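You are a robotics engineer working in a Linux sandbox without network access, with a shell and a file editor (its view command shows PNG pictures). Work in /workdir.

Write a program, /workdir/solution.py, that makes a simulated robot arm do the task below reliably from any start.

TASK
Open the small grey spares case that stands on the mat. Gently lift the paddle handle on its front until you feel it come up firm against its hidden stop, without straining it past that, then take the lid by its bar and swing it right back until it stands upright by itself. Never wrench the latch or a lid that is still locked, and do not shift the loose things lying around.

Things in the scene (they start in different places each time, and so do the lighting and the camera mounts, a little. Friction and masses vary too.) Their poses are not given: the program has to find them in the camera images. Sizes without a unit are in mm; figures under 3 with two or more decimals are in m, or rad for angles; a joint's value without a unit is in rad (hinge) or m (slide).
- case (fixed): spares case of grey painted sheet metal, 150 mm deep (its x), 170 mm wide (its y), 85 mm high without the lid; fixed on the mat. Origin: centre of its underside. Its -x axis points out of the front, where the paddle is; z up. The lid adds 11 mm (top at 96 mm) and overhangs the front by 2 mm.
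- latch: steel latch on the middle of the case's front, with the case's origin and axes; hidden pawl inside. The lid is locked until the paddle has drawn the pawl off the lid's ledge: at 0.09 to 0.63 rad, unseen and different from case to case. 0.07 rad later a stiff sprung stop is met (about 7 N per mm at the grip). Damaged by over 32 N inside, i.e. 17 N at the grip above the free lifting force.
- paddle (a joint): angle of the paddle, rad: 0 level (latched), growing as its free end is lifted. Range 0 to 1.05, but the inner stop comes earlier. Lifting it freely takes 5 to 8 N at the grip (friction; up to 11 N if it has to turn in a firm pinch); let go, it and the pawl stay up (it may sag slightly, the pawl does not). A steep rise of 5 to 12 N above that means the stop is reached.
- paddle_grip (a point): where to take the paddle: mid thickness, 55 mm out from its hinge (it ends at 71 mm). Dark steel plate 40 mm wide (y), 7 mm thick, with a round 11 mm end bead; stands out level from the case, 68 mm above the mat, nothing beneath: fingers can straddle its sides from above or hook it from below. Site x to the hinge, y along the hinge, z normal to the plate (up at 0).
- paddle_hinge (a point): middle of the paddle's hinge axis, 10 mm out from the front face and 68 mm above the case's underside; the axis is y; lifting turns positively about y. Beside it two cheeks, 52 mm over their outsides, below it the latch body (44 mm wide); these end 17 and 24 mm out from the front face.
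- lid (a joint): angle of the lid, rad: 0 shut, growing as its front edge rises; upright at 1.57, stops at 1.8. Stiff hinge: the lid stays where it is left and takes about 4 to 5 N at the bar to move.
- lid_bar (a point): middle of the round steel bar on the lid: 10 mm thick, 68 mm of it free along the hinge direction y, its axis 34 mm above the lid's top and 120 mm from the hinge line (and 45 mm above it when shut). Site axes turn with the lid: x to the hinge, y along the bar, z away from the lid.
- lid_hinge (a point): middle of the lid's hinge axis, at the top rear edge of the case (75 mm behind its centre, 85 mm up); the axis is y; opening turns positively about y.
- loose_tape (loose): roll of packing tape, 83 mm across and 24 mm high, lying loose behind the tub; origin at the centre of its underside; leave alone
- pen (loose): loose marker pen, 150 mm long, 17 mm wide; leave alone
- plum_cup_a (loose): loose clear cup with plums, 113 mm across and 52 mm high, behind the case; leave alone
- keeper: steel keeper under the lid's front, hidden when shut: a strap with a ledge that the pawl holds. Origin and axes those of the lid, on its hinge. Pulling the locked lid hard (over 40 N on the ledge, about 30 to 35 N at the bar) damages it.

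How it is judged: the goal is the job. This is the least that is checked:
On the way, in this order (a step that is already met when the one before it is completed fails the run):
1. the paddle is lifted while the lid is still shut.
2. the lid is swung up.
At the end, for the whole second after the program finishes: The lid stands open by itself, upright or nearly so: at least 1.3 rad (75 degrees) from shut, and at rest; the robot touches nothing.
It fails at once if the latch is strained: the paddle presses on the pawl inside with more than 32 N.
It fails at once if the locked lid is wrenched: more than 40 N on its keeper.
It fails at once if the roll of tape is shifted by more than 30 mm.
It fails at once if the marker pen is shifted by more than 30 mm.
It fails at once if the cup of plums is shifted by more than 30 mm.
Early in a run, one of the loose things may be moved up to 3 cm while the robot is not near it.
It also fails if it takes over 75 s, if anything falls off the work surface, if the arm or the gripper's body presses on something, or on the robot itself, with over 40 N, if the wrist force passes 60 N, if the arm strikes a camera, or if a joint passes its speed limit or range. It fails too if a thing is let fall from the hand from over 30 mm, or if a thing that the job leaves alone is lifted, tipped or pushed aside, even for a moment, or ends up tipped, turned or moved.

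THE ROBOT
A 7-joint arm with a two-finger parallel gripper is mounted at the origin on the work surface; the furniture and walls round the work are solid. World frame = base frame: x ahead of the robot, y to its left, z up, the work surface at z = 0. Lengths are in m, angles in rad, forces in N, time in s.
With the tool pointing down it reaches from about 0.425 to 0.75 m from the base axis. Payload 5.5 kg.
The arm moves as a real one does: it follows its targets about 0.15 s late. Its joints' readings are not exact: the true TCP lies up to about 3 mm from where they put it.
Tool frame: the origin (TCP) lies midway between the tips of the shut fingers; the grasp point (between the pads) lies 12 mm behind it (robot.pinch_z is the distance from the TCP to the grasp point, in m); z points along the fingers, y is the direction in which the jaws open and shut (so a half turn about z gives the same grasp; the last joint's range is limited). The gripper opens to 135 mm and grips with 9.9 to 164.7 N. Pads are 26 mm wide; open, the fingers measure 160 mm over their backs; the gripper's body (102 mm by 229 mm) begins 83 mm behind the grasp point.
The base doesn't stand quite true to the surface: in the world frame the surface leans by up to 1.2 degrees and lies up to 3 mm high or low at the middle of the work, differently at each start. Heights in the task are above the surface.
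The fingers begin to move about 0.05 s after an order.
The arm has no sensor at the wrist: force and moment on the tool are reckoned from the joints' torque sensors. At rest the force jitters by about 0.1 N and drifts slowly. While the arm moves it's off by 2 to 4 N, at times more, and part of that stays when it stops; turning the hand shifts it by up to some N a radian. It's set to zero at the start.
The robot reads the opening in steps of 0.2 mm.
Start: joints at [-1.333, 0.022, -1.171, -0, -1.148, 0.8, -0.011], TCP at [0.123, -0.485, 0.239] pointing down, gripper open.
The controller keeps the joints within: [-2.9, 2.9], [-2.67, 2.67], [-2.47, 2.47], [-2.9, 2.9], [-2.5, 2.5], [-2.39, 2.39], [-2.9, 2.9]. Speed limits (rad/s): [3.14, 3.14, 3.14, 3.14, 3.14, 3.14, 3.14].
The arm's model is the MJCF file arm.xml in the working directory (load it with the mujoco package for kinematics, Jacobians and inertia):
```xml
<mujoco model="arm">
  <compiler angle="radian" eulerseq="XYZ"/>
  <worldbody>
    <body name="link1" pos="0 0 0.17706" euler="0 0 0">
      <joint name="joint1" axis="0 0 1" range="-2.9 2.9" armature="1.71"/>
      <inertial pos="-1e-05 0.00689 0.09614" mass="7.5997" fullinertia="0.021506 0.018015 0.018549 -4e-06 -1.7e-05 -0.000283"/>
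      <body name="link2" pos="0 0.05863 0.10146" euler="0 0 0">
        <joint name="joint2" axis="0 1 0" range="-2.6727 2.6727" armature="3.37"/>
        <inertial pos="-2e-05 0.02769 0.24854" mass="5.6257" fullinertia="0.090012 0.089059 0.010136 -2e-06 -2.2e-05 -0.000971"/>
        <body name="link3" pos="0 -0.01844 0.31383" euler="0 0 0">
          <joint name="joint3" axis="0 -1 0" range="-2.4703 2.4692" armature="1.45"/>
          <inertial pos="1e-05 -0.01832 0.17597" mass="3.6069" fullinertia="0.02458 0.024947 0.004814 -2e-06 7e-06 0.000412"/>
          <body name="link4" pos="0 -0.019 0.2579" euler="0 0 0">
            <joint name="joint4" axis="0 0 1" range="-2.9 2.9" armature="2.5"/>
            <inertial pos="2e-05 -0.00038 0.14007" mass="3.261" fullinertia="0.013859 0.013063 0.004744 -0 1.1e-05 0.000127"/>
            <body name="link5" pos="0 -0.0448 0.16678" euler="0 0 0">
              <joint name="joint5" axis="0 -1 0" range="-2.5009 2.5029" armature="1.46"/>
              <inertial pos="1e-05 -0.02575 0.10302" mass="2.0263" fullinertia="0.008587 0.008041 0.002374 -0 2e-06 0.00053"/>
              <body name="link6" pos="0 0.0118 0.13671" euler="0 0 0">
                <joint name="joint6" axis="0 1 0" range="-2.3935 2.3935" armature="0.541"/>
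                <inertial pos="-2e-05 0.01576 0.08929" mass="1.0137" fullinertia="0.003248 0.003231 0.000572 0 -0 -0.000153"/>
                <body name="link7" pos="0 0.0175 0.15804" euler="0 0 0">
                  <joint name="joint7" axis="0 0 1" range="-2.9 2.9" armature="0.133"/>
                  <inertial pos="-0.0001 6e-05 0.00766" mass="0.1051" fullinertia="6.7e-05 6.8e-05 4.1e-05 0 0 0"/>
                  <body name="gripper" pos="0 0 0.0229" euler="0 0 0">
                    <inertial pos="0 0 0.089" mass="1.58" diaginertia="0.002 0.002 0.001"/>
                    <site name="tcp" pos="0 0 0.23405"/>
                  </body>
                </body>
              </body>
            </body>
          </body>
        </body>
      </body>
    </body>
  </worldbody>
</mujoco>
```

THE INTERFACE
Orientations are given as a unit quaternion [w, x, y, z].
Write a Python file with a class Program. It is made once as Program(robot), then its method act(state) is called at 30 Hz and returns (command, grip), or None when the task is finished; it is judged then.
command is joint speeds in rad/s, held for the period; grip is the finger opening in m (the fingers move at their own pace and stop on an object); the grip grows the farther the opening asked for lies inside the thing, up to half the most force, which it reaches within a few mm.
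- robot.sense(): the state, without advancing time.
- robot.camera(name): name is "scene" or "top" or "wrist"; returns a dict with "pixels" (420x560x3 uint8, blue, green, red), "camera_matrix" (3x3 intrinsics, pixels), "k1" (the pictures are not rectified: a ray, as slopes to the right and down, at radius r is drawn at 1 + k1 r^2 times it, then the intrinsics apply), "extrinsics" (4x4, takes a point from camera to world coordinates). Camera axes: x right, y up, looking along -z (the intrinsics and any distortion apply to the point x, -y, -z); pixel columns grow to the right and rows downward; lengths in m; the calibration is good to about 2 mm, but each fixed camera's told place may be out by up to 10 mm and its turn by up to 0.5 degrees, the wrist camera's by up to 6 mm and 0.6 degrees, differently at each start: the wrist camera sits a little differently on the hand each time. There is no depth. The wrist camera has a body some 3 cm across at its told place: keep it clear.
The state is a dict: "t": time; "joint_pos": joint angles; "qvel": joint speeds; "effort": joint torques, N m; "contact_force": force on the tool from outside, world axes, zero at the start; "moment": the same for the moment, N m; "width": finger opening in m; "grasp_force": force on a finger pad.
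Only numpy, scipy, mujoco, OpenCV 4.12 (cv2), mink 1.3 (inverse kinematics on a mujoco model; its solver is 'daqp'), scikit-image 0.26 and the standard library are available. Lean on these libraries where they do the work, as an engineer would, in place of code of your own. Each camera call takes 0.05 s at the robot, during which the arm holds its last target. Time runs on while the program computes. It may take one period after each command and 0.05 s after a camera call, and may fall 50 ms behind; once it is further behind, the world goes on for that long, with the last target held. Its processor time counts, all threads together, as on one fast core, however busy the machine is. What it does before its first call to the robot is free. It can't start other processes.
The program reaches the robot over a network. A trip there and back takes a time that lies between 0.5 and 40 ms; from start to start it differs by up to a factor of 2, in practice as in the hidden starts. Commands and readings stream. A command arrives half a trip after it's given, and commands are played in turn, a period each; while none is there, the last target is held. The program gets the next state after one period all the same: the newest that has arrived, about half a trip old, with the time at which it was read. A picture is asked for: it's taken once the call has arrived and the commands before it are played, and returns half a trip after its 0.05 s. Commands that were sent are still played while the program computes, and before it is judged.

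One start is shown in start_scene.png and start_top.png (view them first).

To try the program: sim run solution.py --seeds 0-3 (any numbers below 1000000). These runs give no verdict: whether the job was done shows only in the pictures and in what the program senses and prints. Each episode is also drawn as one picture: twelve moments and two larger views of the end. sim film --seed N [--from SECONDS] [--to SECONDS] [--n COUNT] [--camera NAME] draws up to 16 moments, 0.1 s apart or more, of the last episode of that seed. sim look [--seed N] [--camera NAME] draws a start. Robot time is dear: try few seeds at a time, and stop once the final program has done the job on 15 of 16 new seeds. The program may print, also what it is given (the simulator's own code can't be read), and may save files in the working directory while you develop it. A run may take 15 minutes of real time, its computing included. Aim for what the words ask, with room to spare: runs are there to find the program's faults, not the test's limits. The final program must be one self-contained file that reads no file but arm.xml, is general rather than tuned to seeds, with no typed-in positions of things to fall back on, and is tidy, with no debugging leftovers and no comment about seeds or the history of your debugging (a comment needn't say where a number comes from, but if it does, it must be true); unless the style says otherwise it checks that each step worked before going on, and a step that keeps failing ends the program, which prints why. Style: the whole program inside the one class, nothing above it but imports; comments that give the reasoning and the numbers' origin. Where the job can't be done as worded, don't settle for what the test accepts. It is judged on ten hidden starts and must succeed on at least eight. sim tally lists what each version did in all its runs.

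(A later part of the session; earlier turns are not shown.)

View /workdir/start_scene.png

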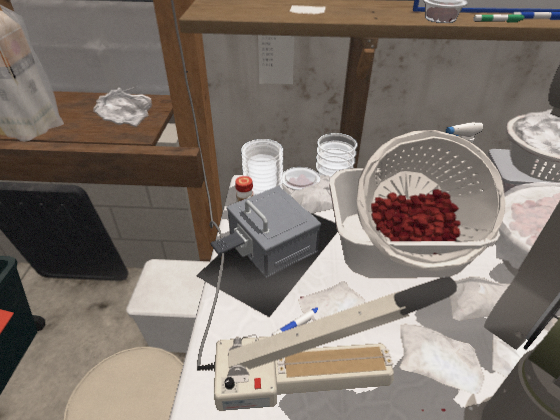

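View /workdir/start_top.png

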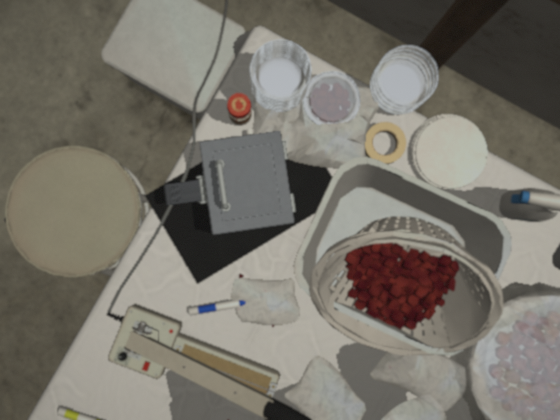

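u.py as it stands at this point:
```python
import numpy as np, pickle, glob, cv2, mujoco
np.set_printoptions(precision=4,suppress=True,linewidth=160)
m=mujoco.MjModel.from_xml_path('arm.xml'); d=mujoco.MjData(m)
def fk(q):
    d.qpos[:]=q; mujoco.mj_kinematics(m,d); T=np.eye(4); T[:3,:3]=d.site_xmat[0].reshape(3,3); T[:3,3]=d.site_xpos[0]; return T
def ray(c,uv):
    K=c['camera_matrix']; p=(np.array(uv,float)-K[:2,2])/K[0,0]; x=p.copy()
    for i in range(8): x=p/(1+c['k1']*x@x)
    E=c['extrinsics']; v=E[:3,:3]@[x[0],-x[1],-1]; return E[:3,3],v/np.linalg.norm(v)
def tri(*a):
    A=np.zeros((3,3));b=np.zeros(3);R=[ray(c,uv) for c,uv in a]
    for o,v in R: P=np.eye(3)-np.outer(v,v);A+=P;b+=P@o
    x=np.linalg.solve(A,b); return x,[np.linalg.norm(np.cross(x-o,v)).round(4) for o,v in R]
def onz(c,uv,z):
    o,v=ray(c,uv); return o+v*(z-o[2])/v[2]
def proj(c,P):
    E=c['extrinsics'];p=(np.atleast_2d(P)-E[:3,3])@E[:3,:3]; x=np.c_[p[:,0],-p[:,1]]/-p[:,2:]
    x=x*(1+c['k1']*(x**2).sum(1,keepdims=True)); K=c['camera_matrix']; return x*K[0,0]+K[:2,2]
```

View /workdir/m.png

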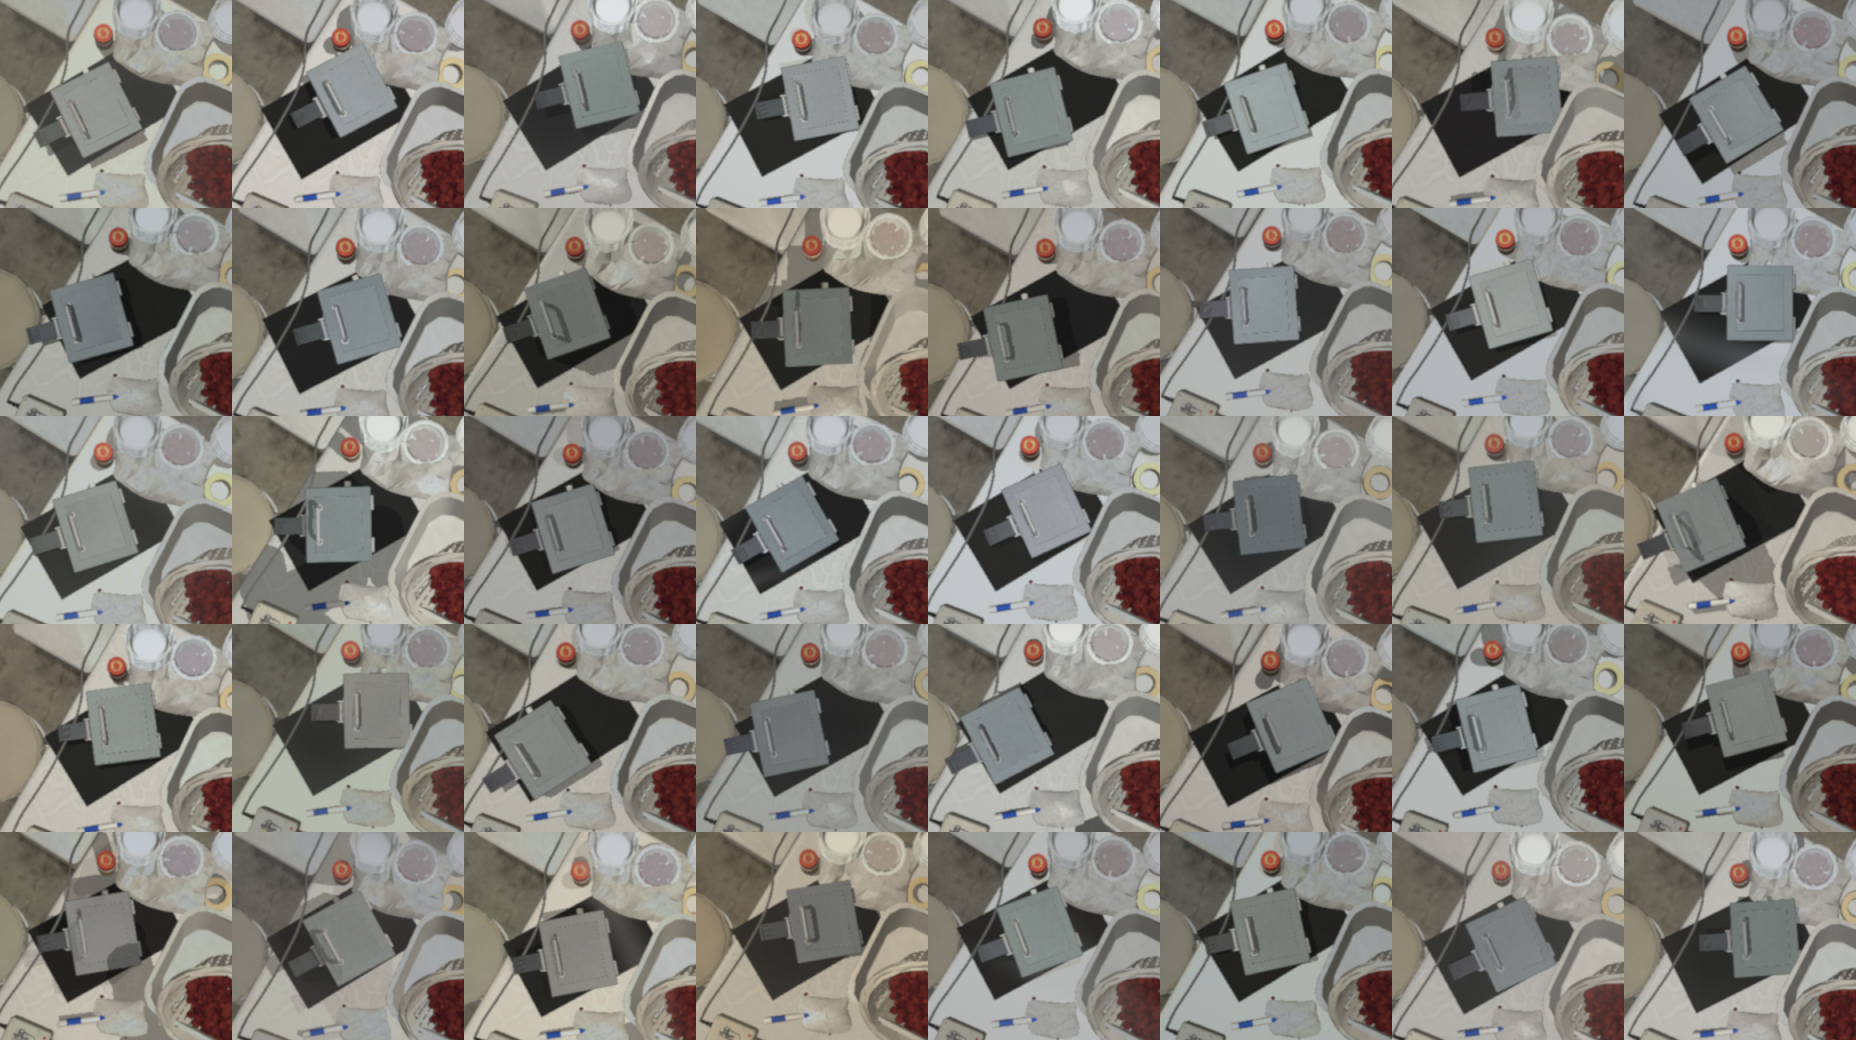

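```bash
cd /workdir; cat > coarse.py <<'E'
from u import *
import time
def find(cam):
    res=0.003; z=0.096
    h,w=cam['pixels'].shape[:2]
    cs=np.array([onz(cam,p,z) for p in ((0,0),(w,0),(0,h),(w,h))])
    xs=np.arange(cs[:,0].min(),cs[:,0].max(),res); ys=np.arange(cs[:,1].min(),cs[:,1].max(),res)
    X,Y=np.meshgrid(xs,ys)
    uv=proj(cam,np.c_[X.ravel(),Y.ravel(),np.full(X.size,z)]).astype(np.float32).reshape(*X.shape,2)
    img=cv2.remap(np.log(cam['pixels'].astype(np.float32)+10).mean(2),uv,None,cv2.INTER_LINEAR,borderMode=cv2.BORDER_REPLICATE)
    gx=cv2.Sobel(img,-1,1,0)/8; gy=cv2.Sobel(img,-1,0,1)/8
    mag=gx*gx+gy*gy+0.015**2
    c2=(gx*gx-gy*gy)/mag; s2=2*gx*gy/mag; busy=(gx*gx+gy*gy)/mag
    segs=[((-77,-85),(75,-85)),((-77,85),(75,85)),((75,-85),(75,85)),((-77,-85),(-77,-28)),((-77,28),(-77,85)),
          ((-150,-20),(-100,-20)),((-150,20),(-100,20)),((-50,-34),(-50,34)),((-40,-34),(-40,34))]
    n=55; out=[]
    for yaw in np.radians(np.arange(0,360,4)):
        R=np.array([[np.cos(yaw),-np.sin(yaw)],[np.sin(yaw),np.cos(yaw)]])
        k=np.zeros((3,2*n+1,2*n+1),np.float32); N=0
        for a,b in segs:
            a=np.array(a);b=np.array(b);p=np.linspace(a,b,int(np.linalg.norm(b-a)/3))@R.T/1000/res
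            t=R@(b-a);ang=np.arctan2(t[1],t[0])+np.pi/2
            i=np.rint(p).astype(int)+n
            np.add.at(k[0],(i[:,1],i[:,0]),np.cos(2*ang));np.add.at(k[1],(i[:,1],i[:,0]),np.sin(2*ang));N+=len(p)
        p=np.mgrid[-15:45:4,-50:51:4].reshape(2,-1).T@R.T/1000/res;i=np.rint(p).astype(int)+n
        np.add.at(k[2],(i[:,1],i[:,0]),-0.5*N/len(p))
        sc=sum(cv2.filter2D(im,-1,kk/N,borderType=cv2.BORDER_CONSTANT) for im,kk in zip((c2,s2,busy),k))
        _,v,_,(i,j)=cv2.minMaxLoc(sc); out.append((v,xs[i],ys[j],yaw))
    return np.array(out)
if __name__=='__main__':
    D=pickle.load(open('data/s0.pkl','rb'));T=D['top'];ims=[]
    for s in range(100,140):
        T['pixels']=cv2.imread(f'looks/top_{s}.png');t=time.process_time();o=find(T);t=time.process_time()-t
        b=o[o[:,0].argmax()];far=np.abs((o[:,3]-b[3]+np.pi)%(2*np.pi)-np.pi)>.4
        b2=o[far][o[far,0].argmax()]
        print(s,b[:3],np.degrees(b[3]).round(),b2[:3],np.degrees(b2[3]).round(),round(t,2))
E
python coarse.py
cat > reach.py <<'E'
from u import *
import mink
from scipy.spatial.transform import Rotation as Ro
q0=np.array([-1.333, 0.022, -1.171, -0, -1.148, 0.8, -0.011])
def ik(q,p,R):
    c=mink.Configuration(m,q);t=mink.FrameTask('tcp','site',1,.3);t.set_target(mink.SE3.from_rotation_and_translation(mink.SO3.from_matrix(R),np.array(p)))
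    for i in range(200): c.integrate_inplace(mink.solve_ik(c,[t],1,'daqp',damping=1e-3,limits=[mink.ConfigurationLimit(m)])*.5,1)
    return c.q,np.linalg.norm(t.compute_error(c))
R0=np.array([[-1,0,0],[0,1,0],[0,0,-1.]])
for p in [(.5,0,.42),(.5,0,.38),(.55,.2,.35),(.6,.2,.3),(.6,.2,.25),(.65,.2,.2),(.48,.33,.06),(.62,.3,.06),(.62,.25,.12),(.68,.03,.19),(.68,.03,.28)]:
    q=q0.copy();q[0]=np.arctan2(p[1],p[0]);print(p,*ik(q,p,R0))
E
python reach.py
```

```text
100 [0.7751 0.5642 0.2284] 296.0 [0.5164 0.5642 0.2314] 116.0 0.97
101 [0.653  0.6092 0.1774] 296.0 [0.4504 0.6092 0.1744] 116.0 0.95
102 [0.6928 0.6242 0.1384] 284.0 [0.4762 0.6242 0.1414] 104.0 0.95
103 [0.6429 0.5912 0.1624] 280.0 [0.3988 0.8252 0.2944] 60.0 0.96
104 [0.6706 0.5582 0.2164] 284.0 [0.5055 0.5582 0.2134] 104.0 0.97
105 [0.7511 0.5672 0.2044] 288.0 [0.5134 0.5672 0.2074] 108.0 0.95
106 [0.5732 0.5942 0.1444] 276.0 [0.3596 0.8252 0.3004] 60.0 0.96
107 [0.7276 0.5522 0.1954] 300.0 [0.5731 0.5522 0.1924] 120.0 0.95
108 [0.6589 0.5642 0.2404] 288.0 [0.404  0.5702 0.2224] 104.0 0.93
109 [0.7052 0.5642 0.1564] 288.0 [0.4334 0.5642 0.1594] 108.0 0.98
110 [0.6403 0.5732 0.2134] 288.0 [0.4031 0.8282 0.2824] 60.0 0.95
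111 [0.7075 0.5402 0.1714] 272.0 [0.4002 0.5432 0.1714] 92.0 0.93
112 [0.6764 0.5162 0.2314] 280.0 [0.424  0.8192 0.2704] 60.0 0.95
113 [0.6381 0.5942 0.2104] 272.0 [0.417  0.5942 0.2134] 96.0 0.93
114 [0.6846 0.5972 0.1774] 288.0 [0.4235 0.5942 0.1774] 108.0 0.92
115 [0.697  0.6002 0.1384] 272.0 [0.3913 0.6002 0.1414] 88.0 0.92
116 [0.6702 0.5612 0.2344] 288.0 [0.4623 0.5642 0.2314] 108.0 0.92
117 [0.6754 0.5672 0.2104] 272.0 [0.4712 0.5672 0.2044] 92.0 0.95
118 [0.7209 0.5552 0.2044] 288.0 [0.4804 0.5552 0.1984] 108.0 0.95
119 [0.7553 0.5702 0.2284] 300.0 [0.5321 0.5702 0.2314] 120.0 0.91
120 [0.6691 0.5972 0.1834] 296.0 [0.4933 0.6002 0.1804] 116.0 0.9
121 [0.6626 0.5882 0.2014] 276.0 [0.4348 0.8252 0.3064] 60.0 0.91
122 [0.6539 0.6212 0.1924] 276.0 [0.3836 0.6212 0.1924] 96.0 0.94
123 [0.6593 0.5642 0.2734] 292.0 [0.3733 0.5792 0.2494] 116.0 0.89
124 [0.6546 0.5882 0.1684] 280.0 [0.4818 0.5882 0.1684] 100.0 0.89
125 [0.7159 0.6182 0.1204] 272.0 [0.4348 0.6182 0.1174] 92.0 0.9
126 [0.7265 0.5252 0.2734] 304.0 [0.4462 0.5402 0.2524] 124.0 0.88
127 [0.6462 0.5642 0.2374] 284.0 [0.4085 0.5642 0.2374] 100.0 0.88
128 [0.7376 0.5612 0.2704] 300.0 [0.43   0.5612 0.2704] 116.0 0.88
129 [0.6935 0.5822 0.1504] 292.0 [0.4179 0.5822 0.1504] 112.0 0.9
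130 [0.7227 0.5732 0.2134] 284.0 [0.4367 0.5762 0.2104] 104.0 0.9
131 [0.6959 0.6122 0.1684] 284.0 [0.56   0.6122 0.1714] 104.0 0.91
132 [0.6403 0.5822 0.2164] 280.0 [0.4115 0.5822 0.2164] 100.0 0.91
133 [0.7906 0.5732 0.1834] 300.0 [0.4852 0.5732 0.1834] 120.0 0.89
134 [0.7195 0.5372 0.1894] 280.0 [0.412  0.5372 0.1894] 100.0 0.88
135 [0.6983 0.6092 0.1594] 280.0 [0.3991 0.8522 0.2794] 60.0 0.89
136 [0.7231 0.5882 0.1954] 292.0 [0.4391 0.5882 0.1954] 112.0 0.89
137 [0.6766 0.5882 0.1954] 284.0 [0.4193 0.5942 0.1774] 104.0 0.9
138 [0.7353 0.5582 0.1774] 296.0 [0.4511 0.5582 0.1774] 116.0 0.88
139 [0.6274 0.5732 0.1294] 276.0 [0.3633 0.8282 0.2674] 60.0 0.89
(0.5, 0, 0.42) [-0.0114  0.1961 -0.6186  0.     -1.0739  1.253  -0.0114] 5.553691201285326e-17
(0.5, 0, 0.38) [-0.0114  0.1393 -0.7608  0.     -1.1108  1.1306 -0.0114] 1.1108192847035847e-16
(0.55, 0.2, 0.35) [ 0.339   0.3537 -0.6116  0.     -0.9775  1.1988  0.339 ] 1.1443916996305594e-16
(0.6, 0.2, 0.3) [ 0.3128  0.4505 -0.6082  0.     -0.9189  1.1639  0.3128] 5.551115123125783e-17
(0.6, 0.2, 0.25) [ 0.3128  0.41   -0.7529  0.     -0.9442  1.0346  0.3128] 1.5700924586837752e-16
(0.65, 0.2, 0.2) [ 0.2901  0.538  -0.7039  0.     -0.8681  1.0316  0.2901] 1.942890293094024e-16
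(0.48, 0.33, 0.06) [ 0.5925  0.259  -1.2983  0.     -0.982   0.6023  0.5925] 1.4946834900704541e-16
(0.62, 0.3, 0.06) [ 0.4424  0.5633 -0.9437  0.     -0.842   0.7926  0.4424] 2.7755575615628914e-17
(0.62, 0.25, 0.12) [ 0.3748  0.4878 -0.918   0.     -0.8884  0.8474  0.3748] 2.7755575615628914e-17
(0.68, 0.03, 0.19) [ 0.0357  0.536  -0.7256  0.     -0.8691  1.011   0.0357] 2.7755575615628914e-17
(0.68, 0.03, 0.28) [ 0.0357  0.5999 -0.4772  0.     -0.8199  1.2446  0.0357] 3.469446951953614e-18
```

```bash
cd /workdir; python -c "
from u import *
D=pickle.load(open('data/s0.pkl','rb'));S,T=D['scene'],D['top']
f=lambda p:(np.array(p)-1)/3
n=np.array([.866,-.5,0])
for z in (-.7,-.8): print([onz(T,f(b),z)@n for b in ((1030,0),(1680,400))])
for dist in (.75,.8,.85,.9,.95):
  o,v=ray(S,f((1000,45)));p=o+v*(dist-o@n)/(v@n);o,v=ray(S,f((455,45)));p2=o+v*(dist-o@n)/(v@n);o,v=ray(S,f((1500,25)));p3=o+v*(dist-o@n)/(v@n);print(dist,p2,p,p3)
for a in ((1000,440),(1010,250),(1020,120)):
  o,v=ray(S,f(a))
  for dist in (.8,.85,.9,.95): p=o+v*(dist-o@n)/(v@n);print(a,dist,p,proj(T,p)*3)
"
```

```text
[np.float64(1.0926423081944519), np.float64(1.056183678489082)]
[np.float64(1.127810670557264), np.float64(1.0896324070093952)]
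0.75 [0.9847 0.2055 0.4287] [ 0.7675 -0.1707  0.4155] [ 0.5719 -0.5095  0.4158]
0.8 [1.0358 0.194  0.4147] [ 0.8083 -0.2001  0.4009] [ 0.6033 -0.555   0.4012]
0.85 [1.0869 0.1825 0.4007] [ 0.849  -0.2295  0.3862] [ 0.6348 -0.6005  0.3866]
0.9 [1.138  0.171  0.3867] [ 0.8898 -0.2588  0.3716] [ 0.6663 -0.646   0.3719]
0.95 [1.1891 0.1595 0.3727] [ 0.9306 -0.2882  0.357 ] [ 0.6977 -0.6915  0.3573]
(1000, 440) 0.8 [ 0.7988 -0.2164  0.0136] [[1383.5174  268.6948]]
(1000, 440) 0.85 [ 0.8392 -0.2465 -0.0186] [[1416.5677  219.353 ]]
(1000, 440) 0.9 [ 0.8795 -0.2767 -0.0508] [[1448.27    172.0899]]
(1000, 440) 0.95 [ 0.9199 -0.3068 -0.083 ] [[1478.7151  126.7604]]
(1010, 250) 0.8 [ 0.7992 -0.2157  0.2214] [[1476.8829  182.9387]]
(1010, 250) 0.85 [ 0.8396 -0.2458  0.1986] [[1518.5866  122.2904]]
(1010, 250) 0.9 [ 0.8799 -0.2759  0.1758] [[1558.9659   63.6719]]
(1010, 250) 0.95 [ 0.9203 -0.306   0.153 ] [[1598.1015    6.9529]]
(1020, 120) 0.8 [ 0.7981 -0.2177  0.3393] [[1551.1212  121.77  ]]
(1020, 120) 0.85 [ 0.8384 -0.2479  0.3218] [[1600.0438   52.1906]]
(1020, 120) 0.9 [ 0.8787 -0.2781  0.3044] [[1647.7586  -15.5308]]
(1020, 120) 0.95 [ 0.919  -0.3083  0.287 ] [[1694.3373  -81.512 ]]
```

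```bash
cd /workdir; cat > explore.py <<'E'
import numpy as np, cv2, mujoco, mink, pickle, time, sys
from scipy.spatial.transform import Rotation as Ro, Slerp
sys.path.insert(0,'/workdir')
DT=1/30
COARSE
class Program:
    def __init__(s, robot):
        s.r=robot; s.m=mujoco.MjModel.from_xml_path('arm.xml'); s.c=mink.Configuration(s.m)
        s.task=mink.FrameTask('tcp','site',1,.3); s.lim=[mink.ConfigurationLimit(s.m)]
        s.g=s.run(); s.grip=.135; s.log=[]; s.views=[]; s.tag=''
    def act(s,st):
        s.st=st
        try: q=next(s.g)
        except StopIteration:
            pickle.dump((s.log,s.views,s.pose0),open('data/e_%d.pkl'%time.time_ns(),'wb')); return None
        v=(q-s.q)/DT; s.q=q.copy(); s.log.append((s.tag,st,q.copy())); return v,s.grip
    def pose(s,q):
        s.c.update(q); T=s.c.get_transform_frame_to_world('tcp','site').as_matrix(); return T[:3,3],T[:3,:3]
    def ik(s,p,R):
        s.c.update(s.q); s.task.set_target(mink.SE3.from_rotation_and_translation(mink.SO3.from_matrix(R),p))
        for i in range(3): s.c.integrate_inplace(mink.solve_ik(s.c,[s.task],1,'daqp',damping=1e-6,limits=s.lim),1)
        return s.c.q
    def move(s,p,R,T):
        p0,R0=s.pose(s.q); sl=Slerp([0,1],Ro.from_matrix([R0,R])); n=int(T/DT)
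        for i in range(1,n+1):
            u=i/n;u=u**3*(10-15*u+6*u*u); yield s.ik(p0+u*(p-p0),sl(min(u,1)).as_matrix())
    def wait(s,T):
        for i in range(int(T/DT)): yield s.q
    def run(s):
        s.q=s.st['joint_pos'].copy()
        top=s.r.camera('top'); s.views.append((top,s.st)); s.views.append((s.r.camera('scene'),s.st))
        o=find(top); b=o[o[:,0].argmax()]; print(b); s.pose0=b
        Rc=Ro.from_euler('z',b[3]).as_matrix(); pc=np.array([b[1],b[2],0])
        hand=lambda a:Rc@Ro.from_euler('z',a).as_matrix()@np.diag([1,-1,-1])
        p,R=s.pose(s.q)
        yield from s.move(np.r_[p[:2],.42],R,1.3)
        q0=s.q.copy(); d=np.arctan2(b[2],b[1])-np.arctan2(p[1],p[0])
        for i in range(1,71):
            u=i/70;u=u**3*(10-15*u+6*u*u);q=q0.copy();q[0]+=d*u; yield q
        for pos,a,T in (((-.03,.05,.25),-np.pi/2,1.5),((-.03,-.04,.25),-5*np.pi/4-.3,2.4),((-.06,0,.22),np.pi,1.5),((-.14,0,.13),np.pi,1.5)):
            yield from s.move(pc+Rc@pos,hand(a),T); yield from s.wait(.5)
            s.views.append((s.r.camera('wrist'),s.st))
        s.grip=.05
        yield from s.wait(1)
        s.views.append((s.r.camera('wrist'),s.st));s.views.append((s.r.camera('scene'),s.st))
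        s.tag='arc'
        for th in np.arange(0,.5,.0025/.055*DT):
            yield s.ik(pc+Rc@[-.085-.055*np.cos(th),0,.13+.055*np.sin(th)],hand(np.pi))
        yield from s.wait(1)
E
python - <<'E'
u=open('u.py').read(); c=open('coarse.py').read()
src=u[u.index('def ray'):]+c[c.index('def find'):c.index('if __name__')]
s=open('explore.py').read().replace('COARSE',src); open('explore.py','w').write(s)
E
sim run explore.py --seeds 0; ls data
```

```text
seed 0: ran (28.42 s, 1.04 s of it while the program computed)
  peaks (forces smoothed over 0.04 s; joint_speed as a share of its limit): {'wrist_N': 1.65, 'joint_speed': 0.66}
  printed:
    [0.67157143 0.58218942 0.16838842 4.88692191]
seed 0 drawn, picture: /workdir/pics/film_3_0.png
1 run
e_1799225888934979699.pkl
p_1799225491217879989.pkl
p_1799225491240612626.pkl
s0.pkl
```

```bash
cd /workdir; python -c "import matplotlib" ; cat >> u.py <<'E'
def plot(series,fn,W=1500,H=260):
    rows=[]
    for name,t,Y in series:
        Y=np.array(Y).reshape(len(t),-1);im=np.full((H,W,3),255,np.uint8);lo,hi=Y.min(),Y.max()+1e-9;t=np.array(t)
        fx=lambda t_:60+(t_-t[0])/(t[-1]-t[0])*(W-70);fy=lambda y:H-20-(y-lo)/(hi-lo)*(H-40)
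        for y in np.linspace(lo,hi,7): cv2.line(im,(60,int(fy(y))),(W,int(fy(y))),(225,)*3);cv2.putText(im,'%.3g'%y,(0,int(fy(y))),0,.4,(0,0,0))
        for x in np.arange(np.ceil(t[0]),t[-1],max(1,round((t[-1]-t[0])/30))): cv2.line(im,(int(fx(x)),0),(int(fx(x)),H),(235,)*3);cv2.putText(im,'%d'%x,(int(fx(x)),H-4),0,.4,(0,0,0))
        for y,c in zip(Y.T,[(0,0,255),(0,160,0),(255,0,0),(0,0,0),(200,0,200),(0,170,220),(200,200,0)]): cv2.polylines(im,[np.c_[fx(t),fy(y)].astype(np.int32)],False,c,1,cv2.LINE_AA)
        cv2.putText(im,name,(70,14),0,.5,(0,0,0));rows.append(im)
    cv2.imwrite(fn,np.vstack(rows))
E
python -c "
from u import *
log,views,b=pickle.load(open(sorted(glob.glob('data/e_*'))[-1],'rb'))
im=[cv2.resize(v[0]['pixels'],None,fx=1.6,fy=1.6,interpolation=cv2.INTER_CUBIC) for v in views[2:]]
cv2.imwrite('m.png',np.vstack([np.hstack(im[i*2:i*2+2]) for i in range(3)]))
t=[l[1]['t'] for l in log]
plot([('F',t,[l[1]['contact_force'] for l in log]),('M',t,[l[1]['moment'] for l in log]),('err',t,[np.clip(1e3*(fk(l[2])-fk(l[1]['joint_pos']))[:3,3],-2,2) for l in log]),('q',t,[l[2] for l in log]),('w',t,[l[1]['width'] for l in log])],'p.png')
"
```

View /workdir/m.png

View /workdir/p.png

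View /workdir/pics/film_3_0.png

```text
Traceback (most recent call last):
  File "<string>", line 1, in <module>
    import matplotlib
ModuleNotFoundError: No module named 'matplotlib'
```

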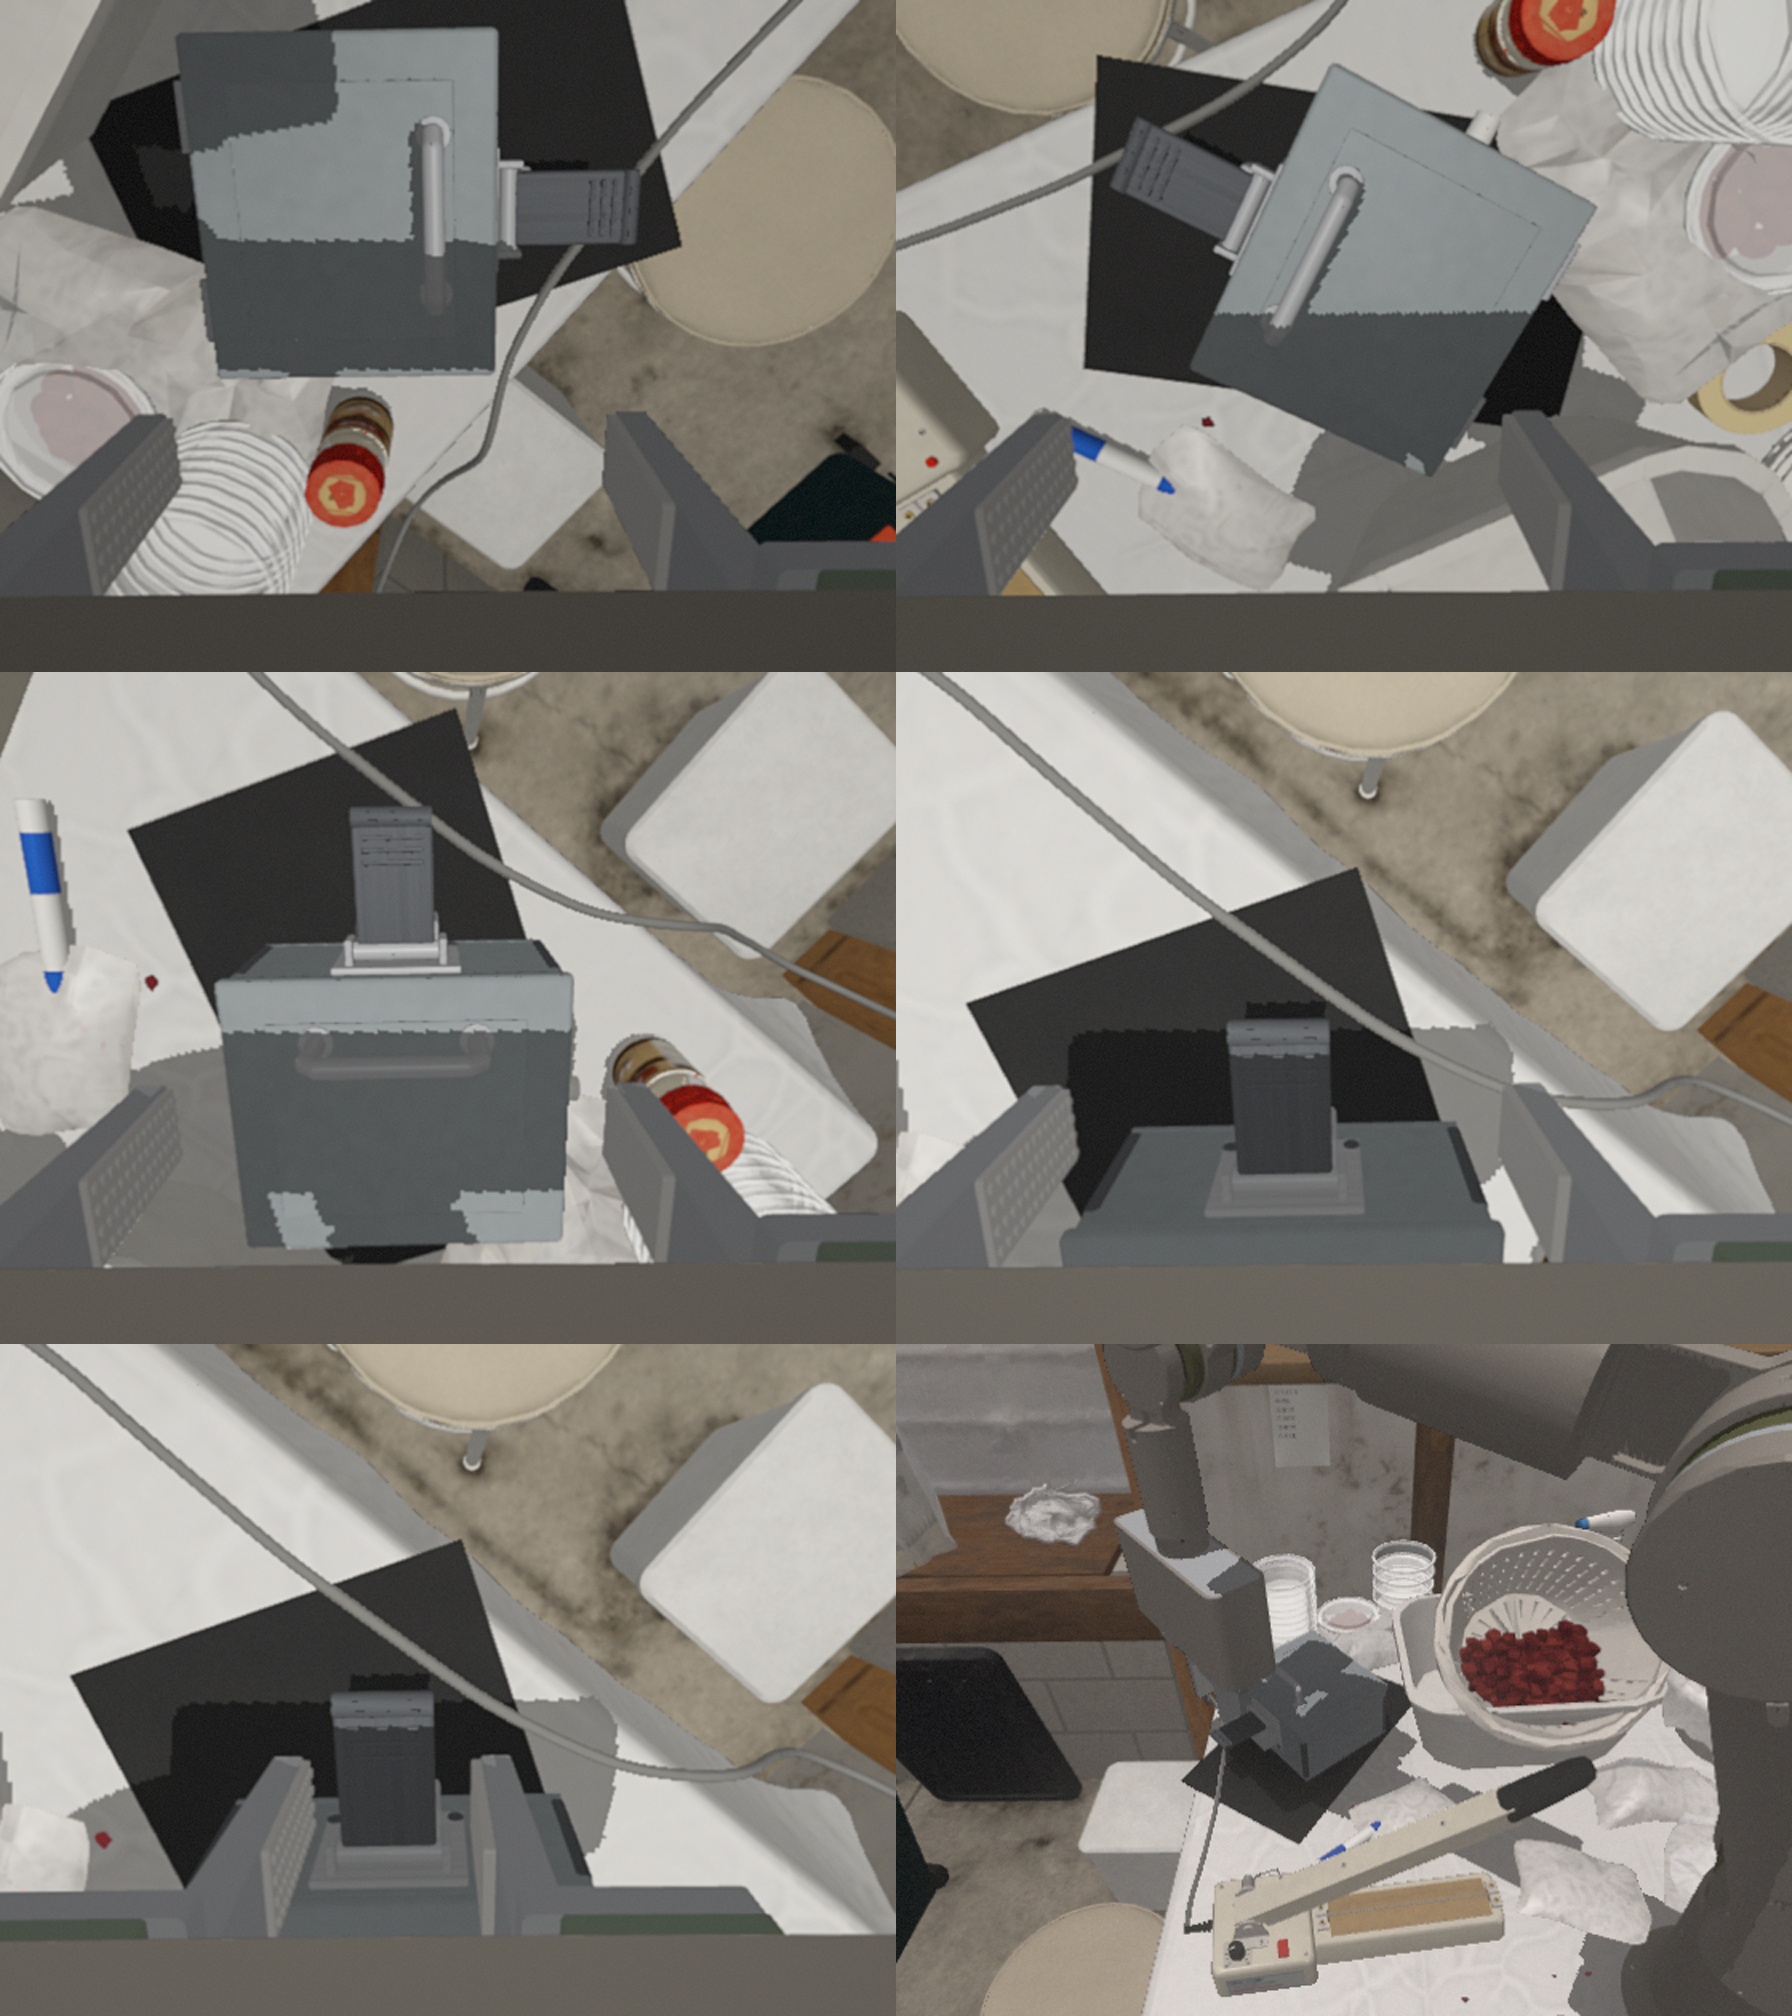

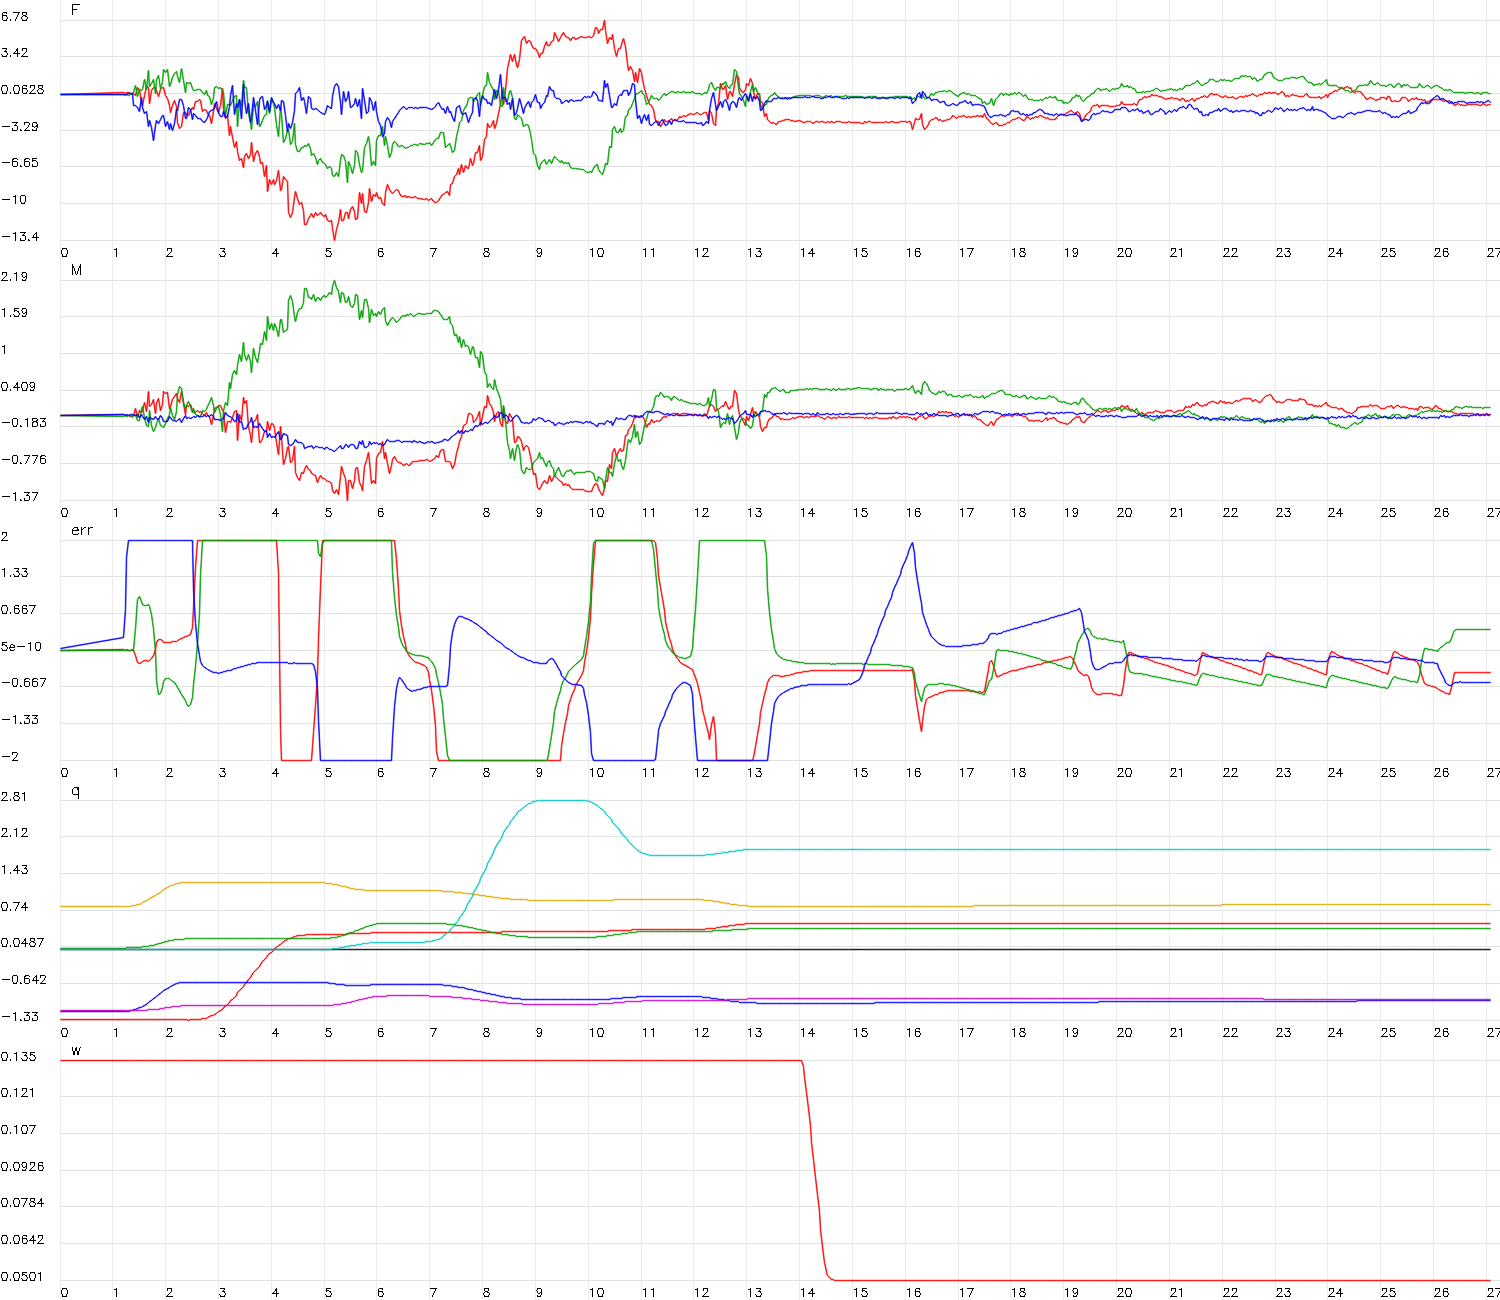

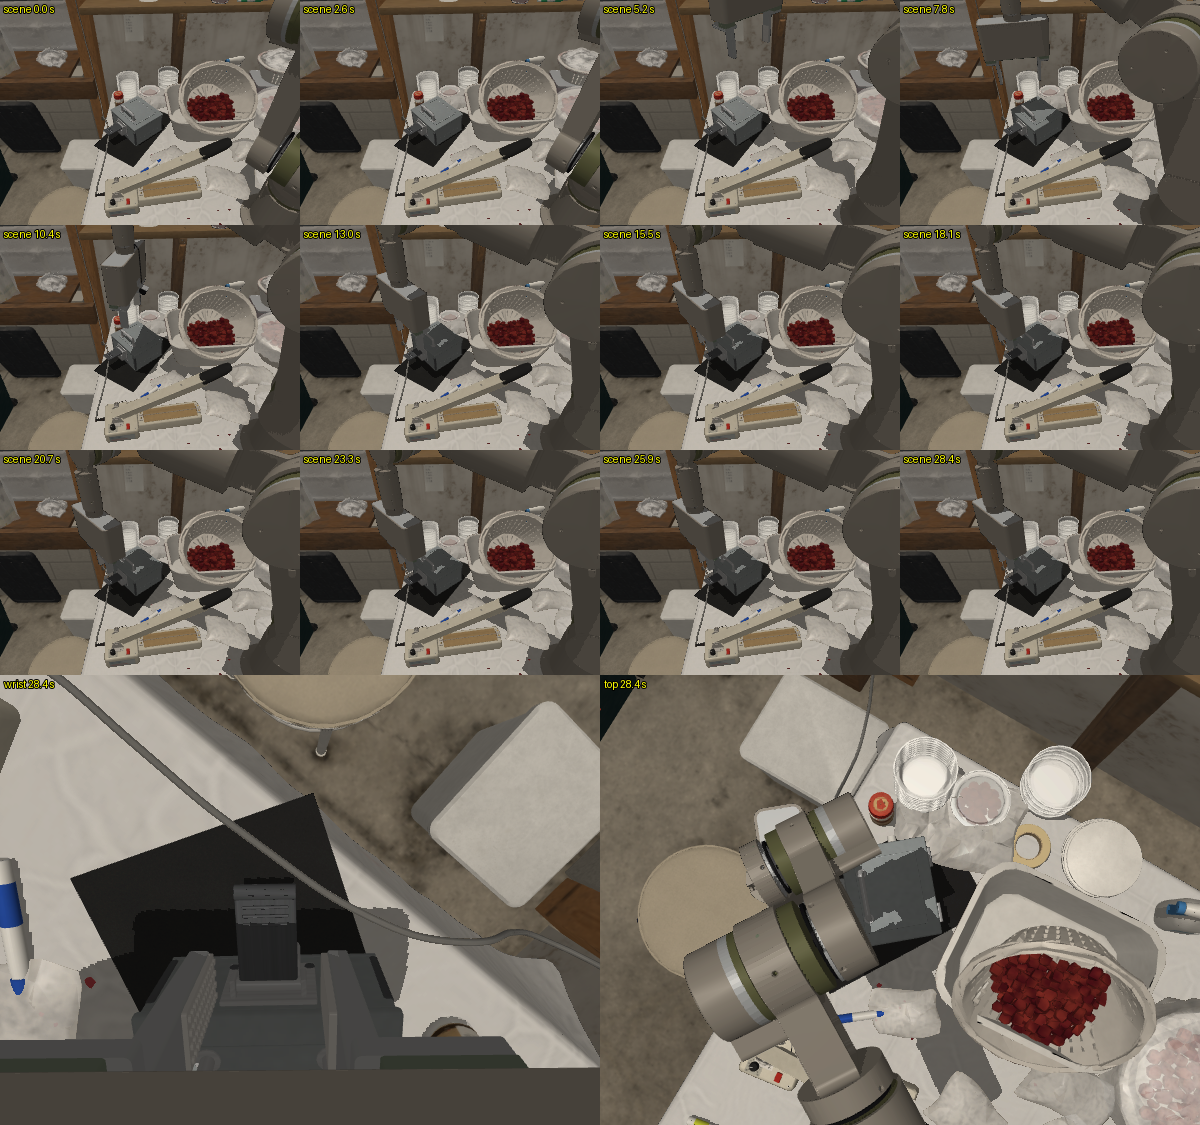

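```bash
cd /workdir; python -c "
from u import *
log,views,b=pickle.load(open(sorted(glob.glob('data/e_*'))[-1],'rb'))
t=np.array([l[1]['t'] for l in log]);print([(t[i],t[i+1]) for i in np.where(np.diff(t)>.06)[0]])
L=[l for l in log if l[1]['t']>14.5];t=[l[1]['t'] for l in L]
plot([('F',t,[l[1]['contact_force'] for l in L]),('err',t,[1e3*(fk(l[2])-fk(l[1]['joint_pos']))[:3,3] for l in L]),('qerr',t,[1e3*(l[2]-l[1]['joint_pos']) for l in L]),('q',t,[1e3*(l[1]['joint_pos']-L[0][2]) for l in L]),('eff',t,[l[1]['effort']-L[0][1]['effort'] for l in L])],'p.png')
c,st=views[6];c=dict(c);c['extrinsics']=np.linalg.inv(fk(st['joint_pos']))@c['extrinsics']
cv2.imwrite('m.png',cv2.resize(c['pixels'][230:400,100:500],None,fx=4,fy=4,interpolation=cv2.INTER_CUBIC)*2)
for p in [(273,1757),(303,1757),(190,1885),(265,1850),(478,1757),(510,1757),(555,1885),(490,1850)]:
  o,v=ray(c,(p[0]/1.6,(p[1]-1344)/1.6));print(p,1e3*(o+v*(.013-o[0])/v[0]))
"
```

View /workdir/p.png

View /workdir/m.png

```text
[(np.float64(0.0), np.float64(1.2)), (np.float64(6.8), np.float64(6.9)), (np.float64(9.7667), np.float64(9.8667)), (np.float64(11.8333), np.float64(11.9333)), (np.float64(13.9), np.float64(14.0)), (np.float64(14.9667), np.float64(15.1333))]
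(273, 1757) [ 13.     -33.2676 -12.7154]
(303, 1757) [ 13.     -24.4034 -12.7432]
(190, 1885) [ 13.     -34.8242 -76.427 ]
(265, 1850) [ 13.     -22.8917 -63.406 ]
(478, 1757) [ 13.      27.3721 -12.8259]
(510, 1757) [ 13.      36.839  -12.8263]
(555, 1885) [ 13.      39.4304 -76.6078]
(490, 1850) [ 13.      27.1749 -63.5162]
```

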